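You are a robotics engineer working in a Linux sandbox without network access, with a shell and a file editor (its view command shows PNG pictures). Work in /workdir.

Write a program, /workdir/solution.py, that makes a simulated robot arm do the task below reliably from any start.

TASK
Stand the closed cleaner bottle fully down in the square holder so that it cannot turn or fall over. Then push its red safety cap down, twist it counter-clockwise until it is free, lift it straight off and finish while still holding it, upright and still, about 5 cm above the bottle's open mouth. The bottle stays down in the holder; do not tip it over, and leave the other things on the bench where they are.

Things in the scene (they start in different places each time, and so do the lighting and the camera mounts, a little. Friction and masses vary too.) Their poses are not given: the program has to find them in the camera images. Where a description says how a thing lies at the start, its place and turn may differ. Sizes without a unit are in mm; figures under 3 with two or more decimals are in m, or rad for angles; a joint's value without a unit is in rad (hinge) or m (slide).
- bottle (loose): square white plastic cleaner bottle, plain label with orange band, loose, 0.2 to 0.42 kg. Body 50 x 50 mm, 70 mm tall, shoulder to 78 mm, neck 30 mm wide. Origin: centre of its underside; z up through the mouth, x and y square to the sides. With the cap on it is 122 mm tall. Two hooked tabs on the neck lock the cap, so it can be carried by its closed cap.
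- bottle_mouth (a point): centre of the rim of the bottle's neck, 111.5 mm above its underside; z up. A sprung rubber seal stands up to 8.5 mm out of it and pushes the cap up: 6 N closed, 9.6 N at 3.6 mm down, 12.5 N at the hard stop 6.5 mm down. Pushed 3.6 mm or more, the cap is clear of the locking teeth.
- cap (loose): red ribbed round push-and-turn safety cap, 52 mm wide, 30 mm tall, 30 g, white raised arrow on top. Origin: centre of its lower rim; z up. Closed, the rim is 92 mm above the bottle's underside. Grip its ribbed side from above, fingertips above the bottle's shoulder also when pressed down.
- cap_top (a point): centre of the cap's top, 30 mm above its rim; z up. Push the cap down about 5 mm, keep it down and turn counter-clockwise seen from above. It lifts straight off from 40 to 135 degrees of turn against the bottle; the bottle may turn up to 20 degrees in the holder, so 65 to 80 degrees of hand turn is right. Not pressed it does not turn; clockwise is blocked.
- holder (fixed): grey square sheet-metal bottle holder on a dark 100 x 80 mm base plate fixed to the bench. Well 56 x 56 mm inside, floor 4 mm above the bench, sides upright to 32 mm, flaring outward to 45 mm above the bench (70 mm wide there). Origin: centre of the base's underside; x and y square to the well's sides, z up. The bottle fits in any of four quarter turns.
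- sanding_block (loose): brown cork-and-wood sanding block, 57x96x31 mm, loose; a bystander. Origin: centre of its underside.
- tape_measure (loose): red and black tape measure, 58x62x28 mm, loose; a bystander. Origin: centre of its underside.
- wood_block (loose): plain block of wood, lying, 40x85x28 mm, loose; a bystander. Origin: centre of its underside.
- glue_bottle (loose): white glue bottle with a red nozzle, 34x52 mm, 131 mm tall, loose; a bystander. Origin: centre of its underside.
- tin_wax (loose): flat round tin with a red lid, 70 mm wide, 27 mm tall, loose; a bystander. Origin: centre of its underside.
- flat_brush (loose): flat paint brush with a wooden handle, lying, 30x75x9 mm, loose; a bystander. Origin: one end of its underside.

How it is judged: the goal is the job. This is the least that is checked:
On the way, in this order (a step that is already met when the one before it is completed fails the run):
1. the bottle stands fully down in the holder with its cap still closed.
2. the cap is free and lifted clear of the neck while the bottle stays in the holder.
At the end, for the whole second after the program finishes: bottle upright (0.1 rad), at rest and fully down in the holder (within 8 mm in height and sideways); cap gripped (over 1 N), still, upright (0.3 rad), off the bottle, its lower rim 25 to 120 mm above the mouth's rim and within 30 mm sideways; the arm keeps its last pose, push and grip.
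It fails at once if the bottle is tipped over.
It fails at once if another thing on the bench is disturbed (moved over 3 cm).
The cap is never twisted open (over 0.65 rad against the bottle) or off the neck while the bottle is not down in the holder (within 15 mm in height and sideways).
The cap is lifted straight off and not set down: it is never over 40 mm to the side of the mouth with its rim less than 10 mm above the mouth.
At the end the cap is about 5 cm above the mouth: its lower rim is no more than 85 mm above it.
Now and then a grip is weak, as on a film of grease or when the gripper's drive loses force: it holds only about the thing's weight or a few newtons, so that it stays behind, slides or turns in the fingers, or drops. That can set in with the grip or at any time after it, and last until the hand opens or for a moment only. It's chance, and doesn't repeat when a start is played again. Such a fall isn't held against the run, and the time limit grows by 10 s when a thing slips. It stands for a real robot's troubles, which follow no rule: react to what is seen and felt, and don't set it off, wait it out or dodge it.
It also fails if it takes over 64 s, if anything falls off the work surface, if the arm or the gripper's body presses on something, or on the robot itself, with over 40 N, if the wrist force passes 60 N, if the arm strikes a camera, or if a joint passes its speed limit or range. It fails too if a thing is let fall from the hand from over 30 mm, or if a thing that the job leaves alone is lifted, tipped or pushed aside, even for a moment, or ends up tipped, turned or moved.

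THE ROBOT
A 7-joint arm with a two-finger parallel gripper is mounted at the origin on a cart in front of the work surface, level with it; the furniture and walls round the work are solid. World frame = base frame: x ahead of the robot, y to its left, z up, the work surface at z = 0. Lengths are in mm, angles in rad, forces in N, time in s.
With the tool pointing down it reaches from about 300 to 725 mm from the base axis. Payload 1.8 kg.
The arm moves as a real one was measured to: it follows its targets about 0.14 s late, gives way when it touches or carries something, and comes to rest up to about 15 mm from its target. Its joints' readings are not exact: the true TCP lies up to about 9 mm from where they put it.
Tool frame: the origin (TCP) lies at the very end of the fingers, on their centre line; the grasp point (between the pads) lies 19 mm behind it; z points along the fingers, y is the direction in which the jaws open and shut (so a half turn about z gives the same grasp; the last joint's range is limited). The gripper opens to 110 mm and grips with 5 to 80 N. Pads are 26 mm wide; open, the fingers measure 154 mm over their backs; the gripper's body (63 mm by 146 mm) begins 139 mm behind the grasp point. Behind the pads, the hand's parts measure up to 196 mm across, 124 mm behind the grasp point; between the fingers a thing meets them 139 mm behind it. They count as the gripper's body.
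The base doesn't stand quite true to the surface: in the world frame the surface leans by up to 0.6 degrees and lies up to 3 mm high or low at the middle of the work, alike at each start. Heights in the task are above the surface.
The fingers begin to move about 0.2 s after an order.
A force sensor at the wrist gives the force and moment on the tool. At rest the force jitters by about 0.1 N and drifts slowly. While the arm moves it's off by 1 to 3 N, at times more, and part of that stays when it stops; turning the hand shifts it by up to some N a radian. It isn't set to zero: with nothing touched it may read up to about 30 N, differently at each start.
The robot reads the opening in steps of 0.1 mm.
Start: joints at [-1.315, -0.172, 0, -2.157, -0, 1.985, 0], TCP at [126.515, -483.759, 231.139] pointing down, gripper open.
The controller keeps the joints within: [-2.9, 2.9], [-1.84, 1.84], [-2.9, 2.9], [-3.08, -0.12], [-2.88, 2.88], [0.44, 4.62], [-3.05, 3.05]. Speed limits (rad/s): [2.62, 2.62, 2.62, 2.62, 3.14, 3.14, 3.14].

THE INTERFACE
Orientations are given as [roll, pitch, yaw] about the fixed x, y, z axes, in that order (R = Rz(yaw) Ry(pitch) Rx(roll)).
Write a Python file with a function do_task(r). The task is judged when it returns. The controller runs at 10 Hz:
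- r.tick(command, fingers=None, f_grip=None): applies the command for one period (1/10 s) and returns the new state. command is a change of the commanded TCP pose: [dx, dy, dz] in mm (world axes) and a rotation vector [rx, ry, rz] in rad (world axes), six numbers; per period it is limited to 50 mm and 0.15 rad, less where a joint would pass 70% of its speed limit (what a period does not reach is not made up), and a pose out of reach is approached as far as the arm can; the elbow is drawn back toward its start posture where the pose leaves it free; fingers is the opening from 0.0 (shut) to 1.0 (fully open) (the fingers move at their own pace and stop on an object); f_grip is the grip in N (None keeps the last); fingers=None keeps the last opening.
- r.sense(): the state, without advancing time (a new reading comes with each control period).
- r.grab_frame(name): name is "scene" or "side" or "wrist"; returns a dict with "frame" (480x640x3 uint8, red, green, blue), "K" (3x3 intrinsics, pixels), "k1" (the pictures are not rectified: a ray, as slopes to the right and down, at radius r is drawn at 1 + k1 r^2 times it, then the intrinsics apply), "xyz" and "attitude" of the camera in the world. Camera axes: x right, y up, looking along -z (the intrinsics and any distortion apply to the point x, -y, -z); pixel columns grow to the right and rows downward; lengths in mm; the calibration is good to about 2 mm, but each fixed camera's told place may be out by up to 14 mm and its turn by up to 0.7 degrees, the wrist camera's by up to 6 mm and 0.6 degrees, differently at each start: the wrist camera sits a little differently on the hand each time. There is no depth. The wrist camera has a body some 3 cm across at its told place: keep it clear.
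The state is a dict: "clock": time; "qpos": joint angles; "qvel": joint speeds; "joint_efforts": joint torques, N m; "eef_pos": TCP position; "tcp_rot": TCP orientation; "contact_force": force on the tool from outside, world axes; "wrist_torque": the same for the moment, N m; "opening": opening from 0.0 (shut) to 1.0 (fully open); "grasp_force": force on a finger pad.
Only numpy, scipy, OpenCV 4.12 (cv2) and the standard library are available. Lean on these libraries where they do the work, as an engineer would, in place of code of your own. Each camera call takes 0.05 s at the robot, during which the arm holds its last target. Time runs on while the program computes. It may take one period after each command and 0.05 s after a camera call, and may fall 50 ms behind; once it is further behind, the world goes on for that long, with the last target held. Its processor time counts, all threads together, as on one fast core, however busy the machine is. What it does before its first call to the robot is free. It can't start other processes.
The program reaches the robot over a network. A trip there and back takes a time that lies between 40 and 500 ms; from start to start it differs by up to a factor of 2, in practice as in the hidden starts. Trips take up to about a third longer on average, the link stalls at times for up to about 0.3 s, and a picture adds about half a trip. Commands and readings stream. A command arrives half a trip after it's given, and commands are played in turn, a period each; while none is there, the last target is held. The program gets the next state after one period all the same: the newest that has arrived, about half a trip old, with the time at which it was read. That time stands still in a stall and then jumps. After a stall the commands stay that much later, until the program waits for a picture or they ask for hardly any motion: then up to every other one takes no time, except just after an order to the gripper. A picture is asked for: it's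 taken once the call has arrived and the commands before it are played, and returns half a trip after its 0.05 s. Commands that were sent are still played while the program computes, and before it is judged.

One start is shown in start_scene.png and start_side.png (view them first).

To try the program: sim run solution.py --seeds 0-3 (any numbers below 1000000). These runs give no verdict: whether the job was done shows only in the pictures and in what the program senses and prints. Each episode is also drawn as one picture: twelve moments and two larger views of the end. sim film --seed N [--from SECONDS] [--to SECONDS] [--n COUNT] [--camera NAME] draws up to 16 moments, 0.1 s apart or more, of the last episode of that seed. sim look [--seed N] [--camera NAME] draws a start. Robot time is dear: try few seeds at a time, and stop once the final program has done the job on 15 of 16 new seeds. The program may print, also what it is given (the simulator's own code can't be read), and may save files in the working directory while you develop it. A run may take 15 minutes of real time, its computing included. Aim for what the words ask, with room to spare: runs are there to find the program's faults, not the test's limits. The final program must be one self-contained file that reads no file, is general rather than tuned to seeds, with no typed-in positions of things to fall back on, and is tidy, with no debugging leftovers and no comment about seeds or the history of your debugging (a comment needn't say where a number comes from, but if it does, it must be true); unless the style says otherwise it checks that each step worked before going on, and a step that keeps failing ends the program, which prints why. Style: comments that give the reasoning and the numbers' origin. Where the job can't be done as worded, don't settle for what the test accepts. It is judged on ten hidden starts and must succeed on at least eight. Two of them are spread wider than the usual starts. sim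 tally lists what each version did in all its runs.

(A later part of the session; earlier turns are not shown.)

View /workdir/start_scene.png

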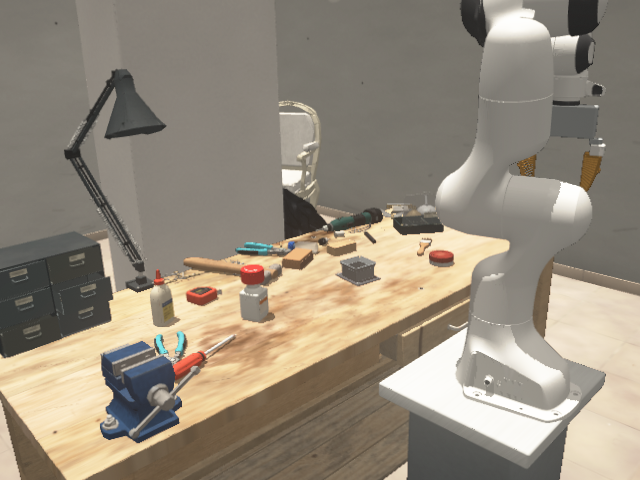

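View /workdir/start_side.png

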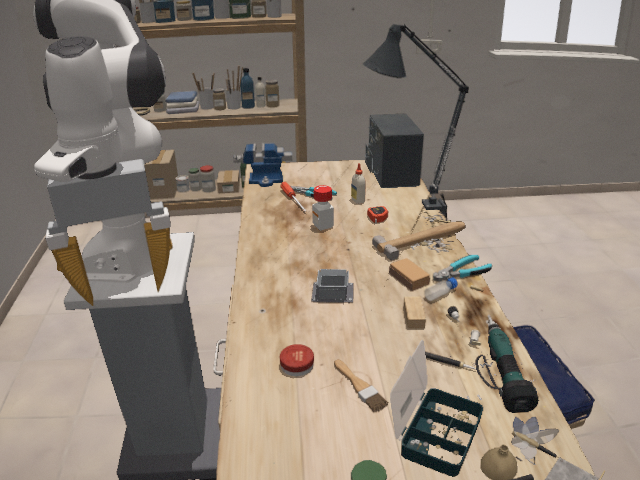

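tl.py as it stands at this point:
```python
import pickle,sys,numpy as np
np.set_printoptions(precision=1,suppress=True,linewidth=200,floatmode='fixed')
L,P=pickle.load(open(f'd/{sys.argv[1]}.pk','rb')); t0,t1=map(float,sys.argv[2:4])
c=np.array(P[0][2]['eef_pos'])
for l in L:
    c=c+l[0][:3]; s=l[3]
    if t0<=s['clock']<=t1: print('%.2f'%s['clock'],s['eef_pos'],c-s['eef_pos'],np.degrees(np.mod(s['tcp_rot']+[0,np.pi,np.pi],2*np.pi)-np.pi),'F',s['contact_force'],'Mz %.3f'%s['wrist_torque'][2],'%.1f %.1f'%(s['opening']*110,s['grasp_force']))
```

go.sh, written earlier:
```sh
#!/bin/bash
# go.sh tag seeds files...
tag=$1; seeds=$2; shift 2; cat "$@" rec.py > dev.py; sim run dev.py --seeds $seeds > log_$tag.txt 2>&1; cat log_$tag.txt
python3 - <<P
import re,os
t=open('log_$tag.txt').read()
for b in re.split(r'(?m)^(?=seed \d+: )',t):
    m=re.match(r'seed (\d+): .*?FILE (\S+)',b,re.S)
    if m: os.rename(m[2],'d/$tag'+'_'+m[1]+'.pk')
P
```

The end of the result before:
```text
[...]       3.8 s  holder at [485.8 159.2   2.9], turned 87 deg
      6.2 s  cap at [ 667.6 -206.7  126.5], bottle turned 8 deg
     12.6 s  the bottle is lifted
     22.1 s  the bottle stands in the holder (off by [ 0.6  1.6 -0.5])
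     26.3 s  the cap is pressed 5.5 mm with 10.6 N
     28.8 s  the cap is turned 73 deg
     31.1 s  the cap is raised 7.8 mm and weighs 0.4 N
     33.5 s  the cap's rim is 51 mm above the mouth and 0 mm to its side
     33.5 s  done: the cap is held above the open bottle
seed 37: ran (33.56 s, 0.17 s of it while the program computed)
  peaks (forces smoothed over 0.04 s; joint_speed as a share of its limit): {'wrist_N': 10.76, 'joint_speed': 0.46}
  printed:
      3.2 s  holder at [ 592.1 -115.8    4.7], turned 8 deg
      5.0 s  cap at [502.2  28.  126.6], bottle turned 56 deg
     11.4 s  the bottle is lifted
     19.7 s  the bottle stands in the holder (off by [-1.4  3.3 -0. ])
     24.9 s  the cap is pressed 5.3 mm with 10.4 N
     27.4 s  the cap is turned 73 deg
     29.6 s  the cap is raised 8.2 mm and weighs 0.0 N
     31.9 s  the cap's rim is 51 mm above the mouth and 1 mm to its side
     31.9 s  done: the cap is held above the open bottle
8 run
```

```bash
cd /workdir; cat > inj.py <<'E'

# test harness only: loosen the fingers at a chosen phase
class _Inj:
    def __init__(s,r): s.r=r; s.n=None; s.left=0; s.fake=False
    def sense(s): return s.r.sense()
    def grab_frame(s,n): return s.r.grab_frame(n)
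    def tick(s,c,fingers=None,f_grip=None):
        if s.n is not None:
            s.n-=1
            if s.n<0: s.n=None; s.left=s.dur; print('   INJECT',s.r.sense()['clock'])
        if fingers and s.left: s.left=0
        if s.left:
            s.left-=1; fingers=54/110 if s.left else 0.0
        st=dict(s.r.tick(c,fingers=fingers,f_grip=f_grip))
        if s.left: st['opening']=48.5/110; st['grasp_force']=50.
        return st
_do0=do_task
def do_task(r):
    I=_Inj(r)
    def hook(name,delay,dur):
        f=getattr(Job,name); used=[]
        def g(self,*a):
            if not used: used.append(1); I.n=delay; I.dur=dur
            return f(self,*a)
        setattr(Job,name,g)
    for h in HOOKS: hook(*h)
    _do0(I)
E
t(){ echo "HOOKS=$3" > hk.py; ./go.sh $1 $2 solution.py hk.py inj.py | grep -v -e FILE -e drawn -e printed -e '1 run'; }
t i1 32 "[('insert',17,7),('press',3,60)]"
t i2 31 "[('insert',0,7),('turn',8,60)]"
t i3 37 "[('feel_for_floor',0,7),('lift_off',30,7)]"
t i4 35 "[('squaring_turn',23,7),('lift_off',0,30)]"
python3 - <<'E'
import pickle,numpy as np
for s in range(30,38):
    L,P=pickle.load(open(f'/workdir/d/c_{s}.pk','rb')); F=np.array([l[3]['contact_force'][2] for l in L])
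    i=[k for k,l in enumerate(L) if l[1]==0.0]; print(s,'raw weight end %.1f'%(F[i[-1]-2:i[-1]+1].mean()-F[-3:].mean()))
E
```

```text
seed 32: ran (49.43 s, 0.32 s of it while the program computed)
  peaks (forces smoothed over 0.04 s; joint_speed as a share of its limit): {'wrist_N': 10.63, 'joint_speed': 0.35}
      2.9 s  holder at [ 511.  -113.9    3.4], turned 82 deg
      4.5 s  cap at [583.8  34.6 125.9], bottle turned 10 deg
      9.7 s  the bottle is lifted
       INJECT 11.6333
     12.7 s  standing the bottle in the holder: the cap is not in the fingers
     18.0 s  the bottle is lifted
     25.3 s  the bottle stands in the holder (off by [ 0.5 -1.6  0.2])
       INJECT 27.8083
     28.9 s  the cap is pressed 11.4 mm with 0.2 N
     28.9 s  taking the cap off: the fingers slide down the cap
     34.2 s  the cap is pressed 10.1 mm with 0.5 N
     34.2 s  taking the cap off: the fingers slide down the cap
     40.6 s  the cap is pressed 5.4 mm with 10.5 N
     43.2 s  the cap is turned 73 deg
     45.4 s  the cap is raised 6.6 mm and weighs 0.7 N
     47.7 s  the cap's rim is 50 mm above the mouth and 1 mm to its side
     47.7 s  done: the cap is held above the open bottle
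seed 31: ran (47.58 s, 0.14 s of it while the program computed)
  peaks (forces smoothed over 0.04 s; joint_speed as a share of its limit): {'wrist_N': 10.73, 'joint_speed': 0.38}
      2.5 s  holder at [ 463.4 -181.8    3.1], turned 89 deg
      4.0 s  cap at [572.4 -50.8 125.1], bottle turned 81 deg
     10.5 s  the bottle is lifted
       INJECT 10.7167
     11.7 s  standing the bottle in the holder: the cap is not in the fingers
     18.6 s  the bottle is lifted
     26.3 s  the bottle stands in the holder (off by [-0.4 -0.2  0.1])
     30.7 s  the cap is pressed 5.3 mm with 10.3 N
       INJECT 31.525
     32.0 s  taking the cap off: the fingers slide down the cap
     39.9 s  the cap is pressed 5.2 mm with 10.9 N
     41.6 s  the cap is turned 73 deg
     43.8 s  the cap is raised 8.3 mm and weighs -0.4 N
     46.0 s  the cap's rim is 51 mm above the mouth and 1 mm to its side
     46.0 s  done: the cap is held above the open bottle
seed 37: stopped at 64.00 s: out of time (64.0 s, 0.16 s of it while the program computed)
  peaks (forces smoothed over 0.04 s; joint_speed as a share of its limit): {'wrist_N': 20.47, 'joint_speed': 0.46}
      3.2 s  holder at [ 592.1 -115.8    4.7], turned 8 deg
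      5.0 s  cap at [502.2  28.  126.6], bottle turned 56 deg
     11.4 s  the bottle is lifted
       INJECT 16.1667
     17.3 s  standing the bottle in the holder: the cap is not in the fingers
     24.4 s  the bottle is lifted
     31.7 s  the bottle stands in the holder (off by [-1.  -0.6 -0.1])
     37.3 s  the cap is pressed 5.3 mm with 10.6 N
     39.8 s  the cap is turned 73 deg
     42.1 s  the cap is raised 8.0 mm and weighs -0.1 N
       INJECT 43.0667
     44.4 s  taking the cap off: the cap is not where it should be
     51.6 s  taking the cap off: the cap sits badly in the fingers
     57.7 s  the cap is pressed 3.6 mm with 17.1 N
     58.6 s  the cap is turned 73 deg
     60.8 s  the cap is raised 4.1 mm and weighs 6.0 N
     62.4 s  taking the cap off: the bottle comes up with the cap
seed 35: ran (50.46 s, 0.23 s of it while the program computed)
  peaks (forces smoothed over 0.04 s; joint_speed as a share of its limit): {'wrist_N': 11.26, 'joint_speed': 0.39}
      2.4 s  holder at [ 397.5 -268.1    4.3], turned 18 deg
      5.0 s  cap at [447.8 139.5 126.1], bottle turned 24 deg
     11.3 s  the bottle is lifted
       INJECT 14.5917
     15.6 s  standing the bottle in the holder: the cap is not in the fingers
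     20.7 s  the bottle is lifted
     28.3 s  the bottle stands in the holder (off by [ 1.6 -1.6 -0.1])
     32.9 s  the cap is pressed 5.3 mm with 10.7 N
     35.4 s  the cap is turned 73 deg
       INJECT 35.625
     37.6 s  the cap is raised 9.4 mm and weighs -0.3 N
     38.9 s  taking the cap off: the cap is not in the fingers
     46.7 s  the cap is raised 8.8 mm and weighs 0.6 N
     48.9 s  the cap's rim is 51 mm above the mouth and 0 mm to its side
     48.9 s  done: the cap is held above the open bottle
30 raw weight end 0.5
31 raw weight end 0.5
32 raw weight end 0.4
33 raw weight end 0.4
34 raw weight end 0.3
35 raw weight end 0.5
36 raw weight end 0.3
37 raw weight end 0.3
```

```bash
cd /workdir; python3 tl.py i1_32 28.3 35 | awk 'NR%2==0'; echo; python3 tl.py i3_37 42.5 64 | awk 'NR%4==0'; python3 - <<'E'
import pickle,cv2,numpy as np
T=[]
for f,t in (('i1_32',26),('i3_37',40)):
    L,P=pickle.load(open(f'/workdir/d/{f}.pk','rb'))
    for n,p,s in P:
        if s['clock']>t and n=='wrist':
            im=p['frame'][100:420,160:480].copy(); cv2.putText(im,'%s %.1f'%(f,s['clock']),(5,20),0,.6,(0,0,255),2); T.append(im)
while len(T)%5: T.append(T[0]*0)
cv2.imwrite('/workdir/m.png',np.vstack([np.hstack(T[i:i+5]) for i in range(0,len(T),5)])[...,::-1])
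E
sim film --seed 37 --from 42.5 --to 52 --n 12 --camera side
```

View /workdir/m.png

```text
28.41 [ 510.6 -116.1   95.8] [-1.0 -0.8 -8.0] [ -0.3   0.1 -68.5] F [ 1.8 -1.0  4.2] Mz 0.050 53.9 0.2
28.61 [ 510.5 -116.1   91.1] [-0.9 -0.8 -3.3] [ -0.5   0.1 -68.5] F [ 2.7 -1.2  3.5] Mz 0.053 54.0 0.2
28.81 [ 510.5 -116.1   89.5] [-0.9 -0.8 -1.8] [ -0.5   0.2 -68.5] F [ 2.5 -1.4  3.7] Mz 0.059 54.0 0.2
29.01 [ 510.5 -116.1   89.5] [-0.9 -0.8 -1.8] [ -0.5   0.2 -68.5] F [ 2.6 -1.5  3.7] Mz 0.056 54.0 0.2
29.21 [ 510.5 -116.1   89.5] [-0.0  0.0 -0.0] [ -0.5   0.2 -68.5] F [ 2.4 -1.5  3.5] Mz 0.054 54.0 0.2
29.41 [ 510.8 -116.0   89.6] [-0.2 -0.1 -0.0] [ -0.5   0.2 -68.5] F [ 2.1 -1.6  3.5] Mz 0.056 54.0 0.0
29.61 [ 510.9 -115.3   89.6] [-0.4 -0.8 -0.1] [ -0.5   0.2 -68.4] F [ 2.0 -1.3  3.5] Mz 0.059 78.3 0.0
30.08 [ 510.9 -115.2   89.6] [ 0.1 -0.6  9.1] [ -0.5   0.2 -68.4] F [ 1.9 -1.5  3.6] Mz 0.054 80.0 0.0
30.28 [ 511.0 -115.2   89.6] [ 0.5 -0.4 12.2] [ -0.5   0.2 -68.4] F [ 2.3 -1.6  3.4] Mz 0.060 80.0 0.0
30.48 [ 511.9 -115.4   91.6] [-0.4 -0.2 10.3] [ -0.3   0.0 -68.4] F [ 2.2 -1.4  3.3] Mz 0.051 80.0 0.0
30.68 [ 512.7 -115.6   93.5] [-1.7 -0.0 11.1] [ -0.1  -0.1 -68.4] F [ 2.0 -1.2  3.5] Mz 0.059 80.0 0.0
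30.88 [ 513.0 -115.7   94.0] [-2.5  0.1 13.4] [ -0.1  -0.1 -68.4] F [ 2.1 -1.2  3.0] Mz 0.054 80.0 0.0
31.08 [ 514.2 -115.9   96.8] [-4.4  0.4 12.1] [  0.2  -0.3 -68.4] F [ 1.8 -1.5  3.3] Mz 0.048 80.0 0.0
31.28 [ 514.2 -115.9   99.4] [-5.5  0.6 10.6] [  0.3  -0.3 -68.4] F [ 2.1 -1.5  3.2] Mz 0.058 80.0 0.0
31.48 [ 513.1 -115.7  100.8] [-5.0  0.6  9.5] [  0.2  -0.3 -68.4] F [ 1.5 -1.4  3.1] Mz 0.060 80.0 0.0
31.68 [ 512.1 -115.8  101.2] [-4.3  0.7  9.3] [  0.1  -0.2 -68.5] F [ 2.4 -1.4  3.5] Mz 0.047 80.0 0.0
31.88 [ 511.6 -115.9  101.3] [-3.8  0.8  9.2] [  0.0  -0.1 -68.5] F [ 2.2 -1.5  3.4] Mz 0.049 80.0 0.0
32.08 [ 511.3 -115.9  101.3] [-3.5  0.8  9.2] [ -0.0  -0.1 -68.6] F [ 2.9 -2.0  2.3] Mz 0.058 48.6 50.0
32.54 [ 511.3 -116.0  101.3] [-3.5  0.9  7.4] [ -0.0  -0.1 -68.6] F [ 2.3 -1.3  3.0] Mz 0.085 50.2 4.9
32.74 [ 511.3 -116.0  101.3] [-3.5  0.9  3.8] [ -0.0  -0.1 -68.6] F [ 2.2 -1.3  3.0] Mz 0.074 50.2 4.9
32.94 [ 511.3 -116.0  101.3] [-3.5  0.9  0.2] [ -0.0  -0.1 -68.6] F [ 2.3 -1.3  3.2] Mz 0.083 50.2 4.9
33.14 [ 511.3 -116.0  101.3] [-3.5  0.9 -3.4] [ -0.0  -0.1 -68.6] F [ 2.6 -1.4  3.4] Mz 0.089 50.2 4.9
33.34 [ 511.0 -115.9  101.1] [-3.3  0.8 -6.7] [ -0.0  -0.1 -68.6] F [ 2.9 -1.3  3.9] Mz 0.080 50.2 4.9
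33.54 [ 510.7 -115.8   99.3] [-2.9  0.8 -8.6] [  0.0  -0.1 -68.6] F [ 2.9 -1.4  4.1] Mz 0.084 50.2 4.9
33.74 [ 510.3 -115.8   95.8] [-2.5  0.7 -7.2] [  0.0  -0.2 -68.6] F [ 3.1 -1.1  3.9] Mz 0.084 50.2 4.9
33.93 [ 510.3 -115.8   92.5] [-2.5  0.7 -3.9] [  0.0  -0.1 -68.6] F [ 2.9 -1.0  3.9] Mz 0.084 50.2 4.9
34.14 [ 510.3 -115.7   91.3] [-2.5  0.7 -2.7] [ -0.0  -0.1 -68.6] F [ 3.1 -1.0  3.9] Mz 0.081 50.1 4.9
34.34 [ 510.3 -115.7   91.3] [-2.5  0.7 -2.7] [ -0.0  -0.1 -68.6] F [ 3.2 -1.1  3.7] Mz 0.082 50.1 4.9
34.54 [ 510.3 -115.7   91.3] [0.0 0.0 0.0] [ -0.0  -0.1 -68.6] F [ 3.0 -1.1  3.6] Mz 0.090 50.1 4.9
34.74 [ 510.4 -115.3   91.3] [-0.1 -0.4  0.0] [ -0.0  -0.1 -68.5] F [ 2.6 -1.6  3.7] Mz 0.077 50.1 4.9
34.94 [ 510.5 -114.6   91.3] [-0.2 -1.1  0.0] [ -0.0  -0.1 -68.5] F [ 2.2 -1.6  3.3] Mz 0.040 77.7 0.0

picture: /workdir/pics/part_0_37.png
Traceback (most recent call last):
  File "/workdir/tl.py", line 3, in <module>
    L,P=pickle.load(open(f'd/{sys.argv[1]}.pk','rb')); t0,t1=map(float,sys.argv[2:4])
                    ~~~~^^^^^^^^^^^^^^^^^^^^^^^^^^^^
FileNotFoundError: [Errno 2] No such file or directory: 'd/i3_37.pk'
Traceback (most recent call last):
  File "<stdin>", line 4, in <module>
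FileNotFoundError: [Errno 2] No such file or directory: '/workdir/d/i3_37.pk'
```

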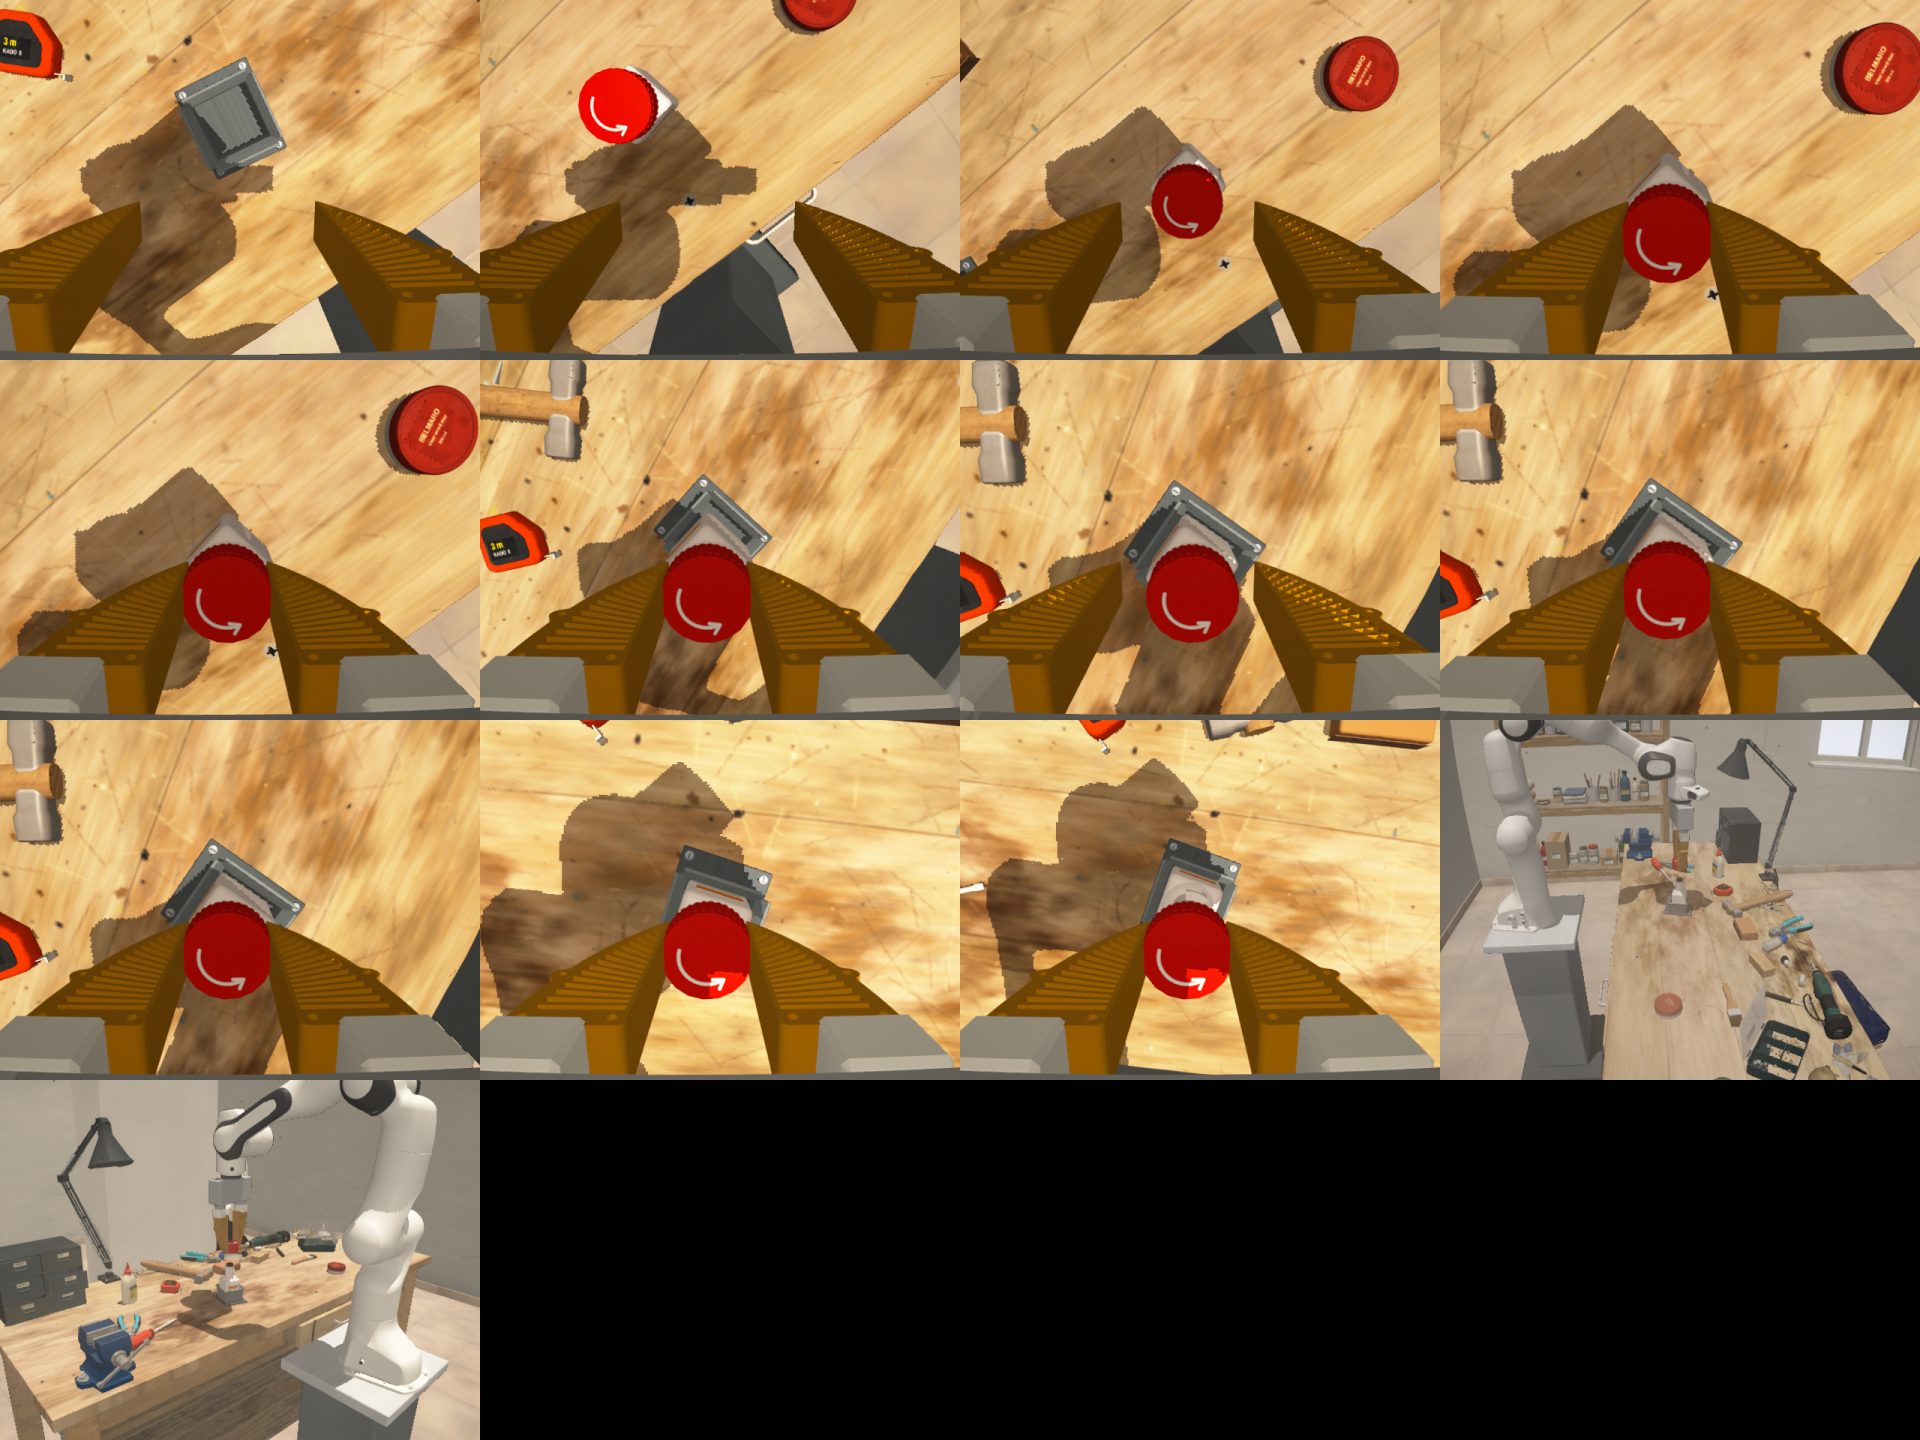

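View /workdir/pics/part_0_37.png

```bash
cd /workdir; sim film --seed 37 --from 42.5 --to 63 --n 16 --camera wrist
```

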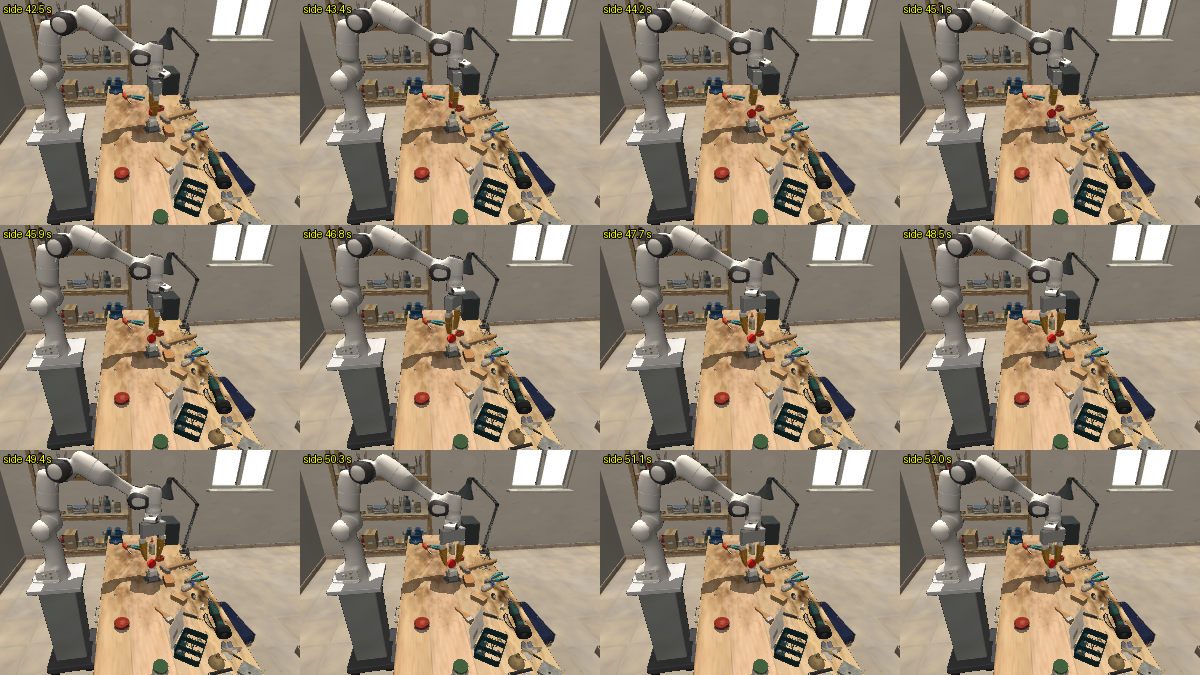

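```text
picture: /workdir/pics/part_1_37.png
```

View /workdir/pics/part_1_37.png

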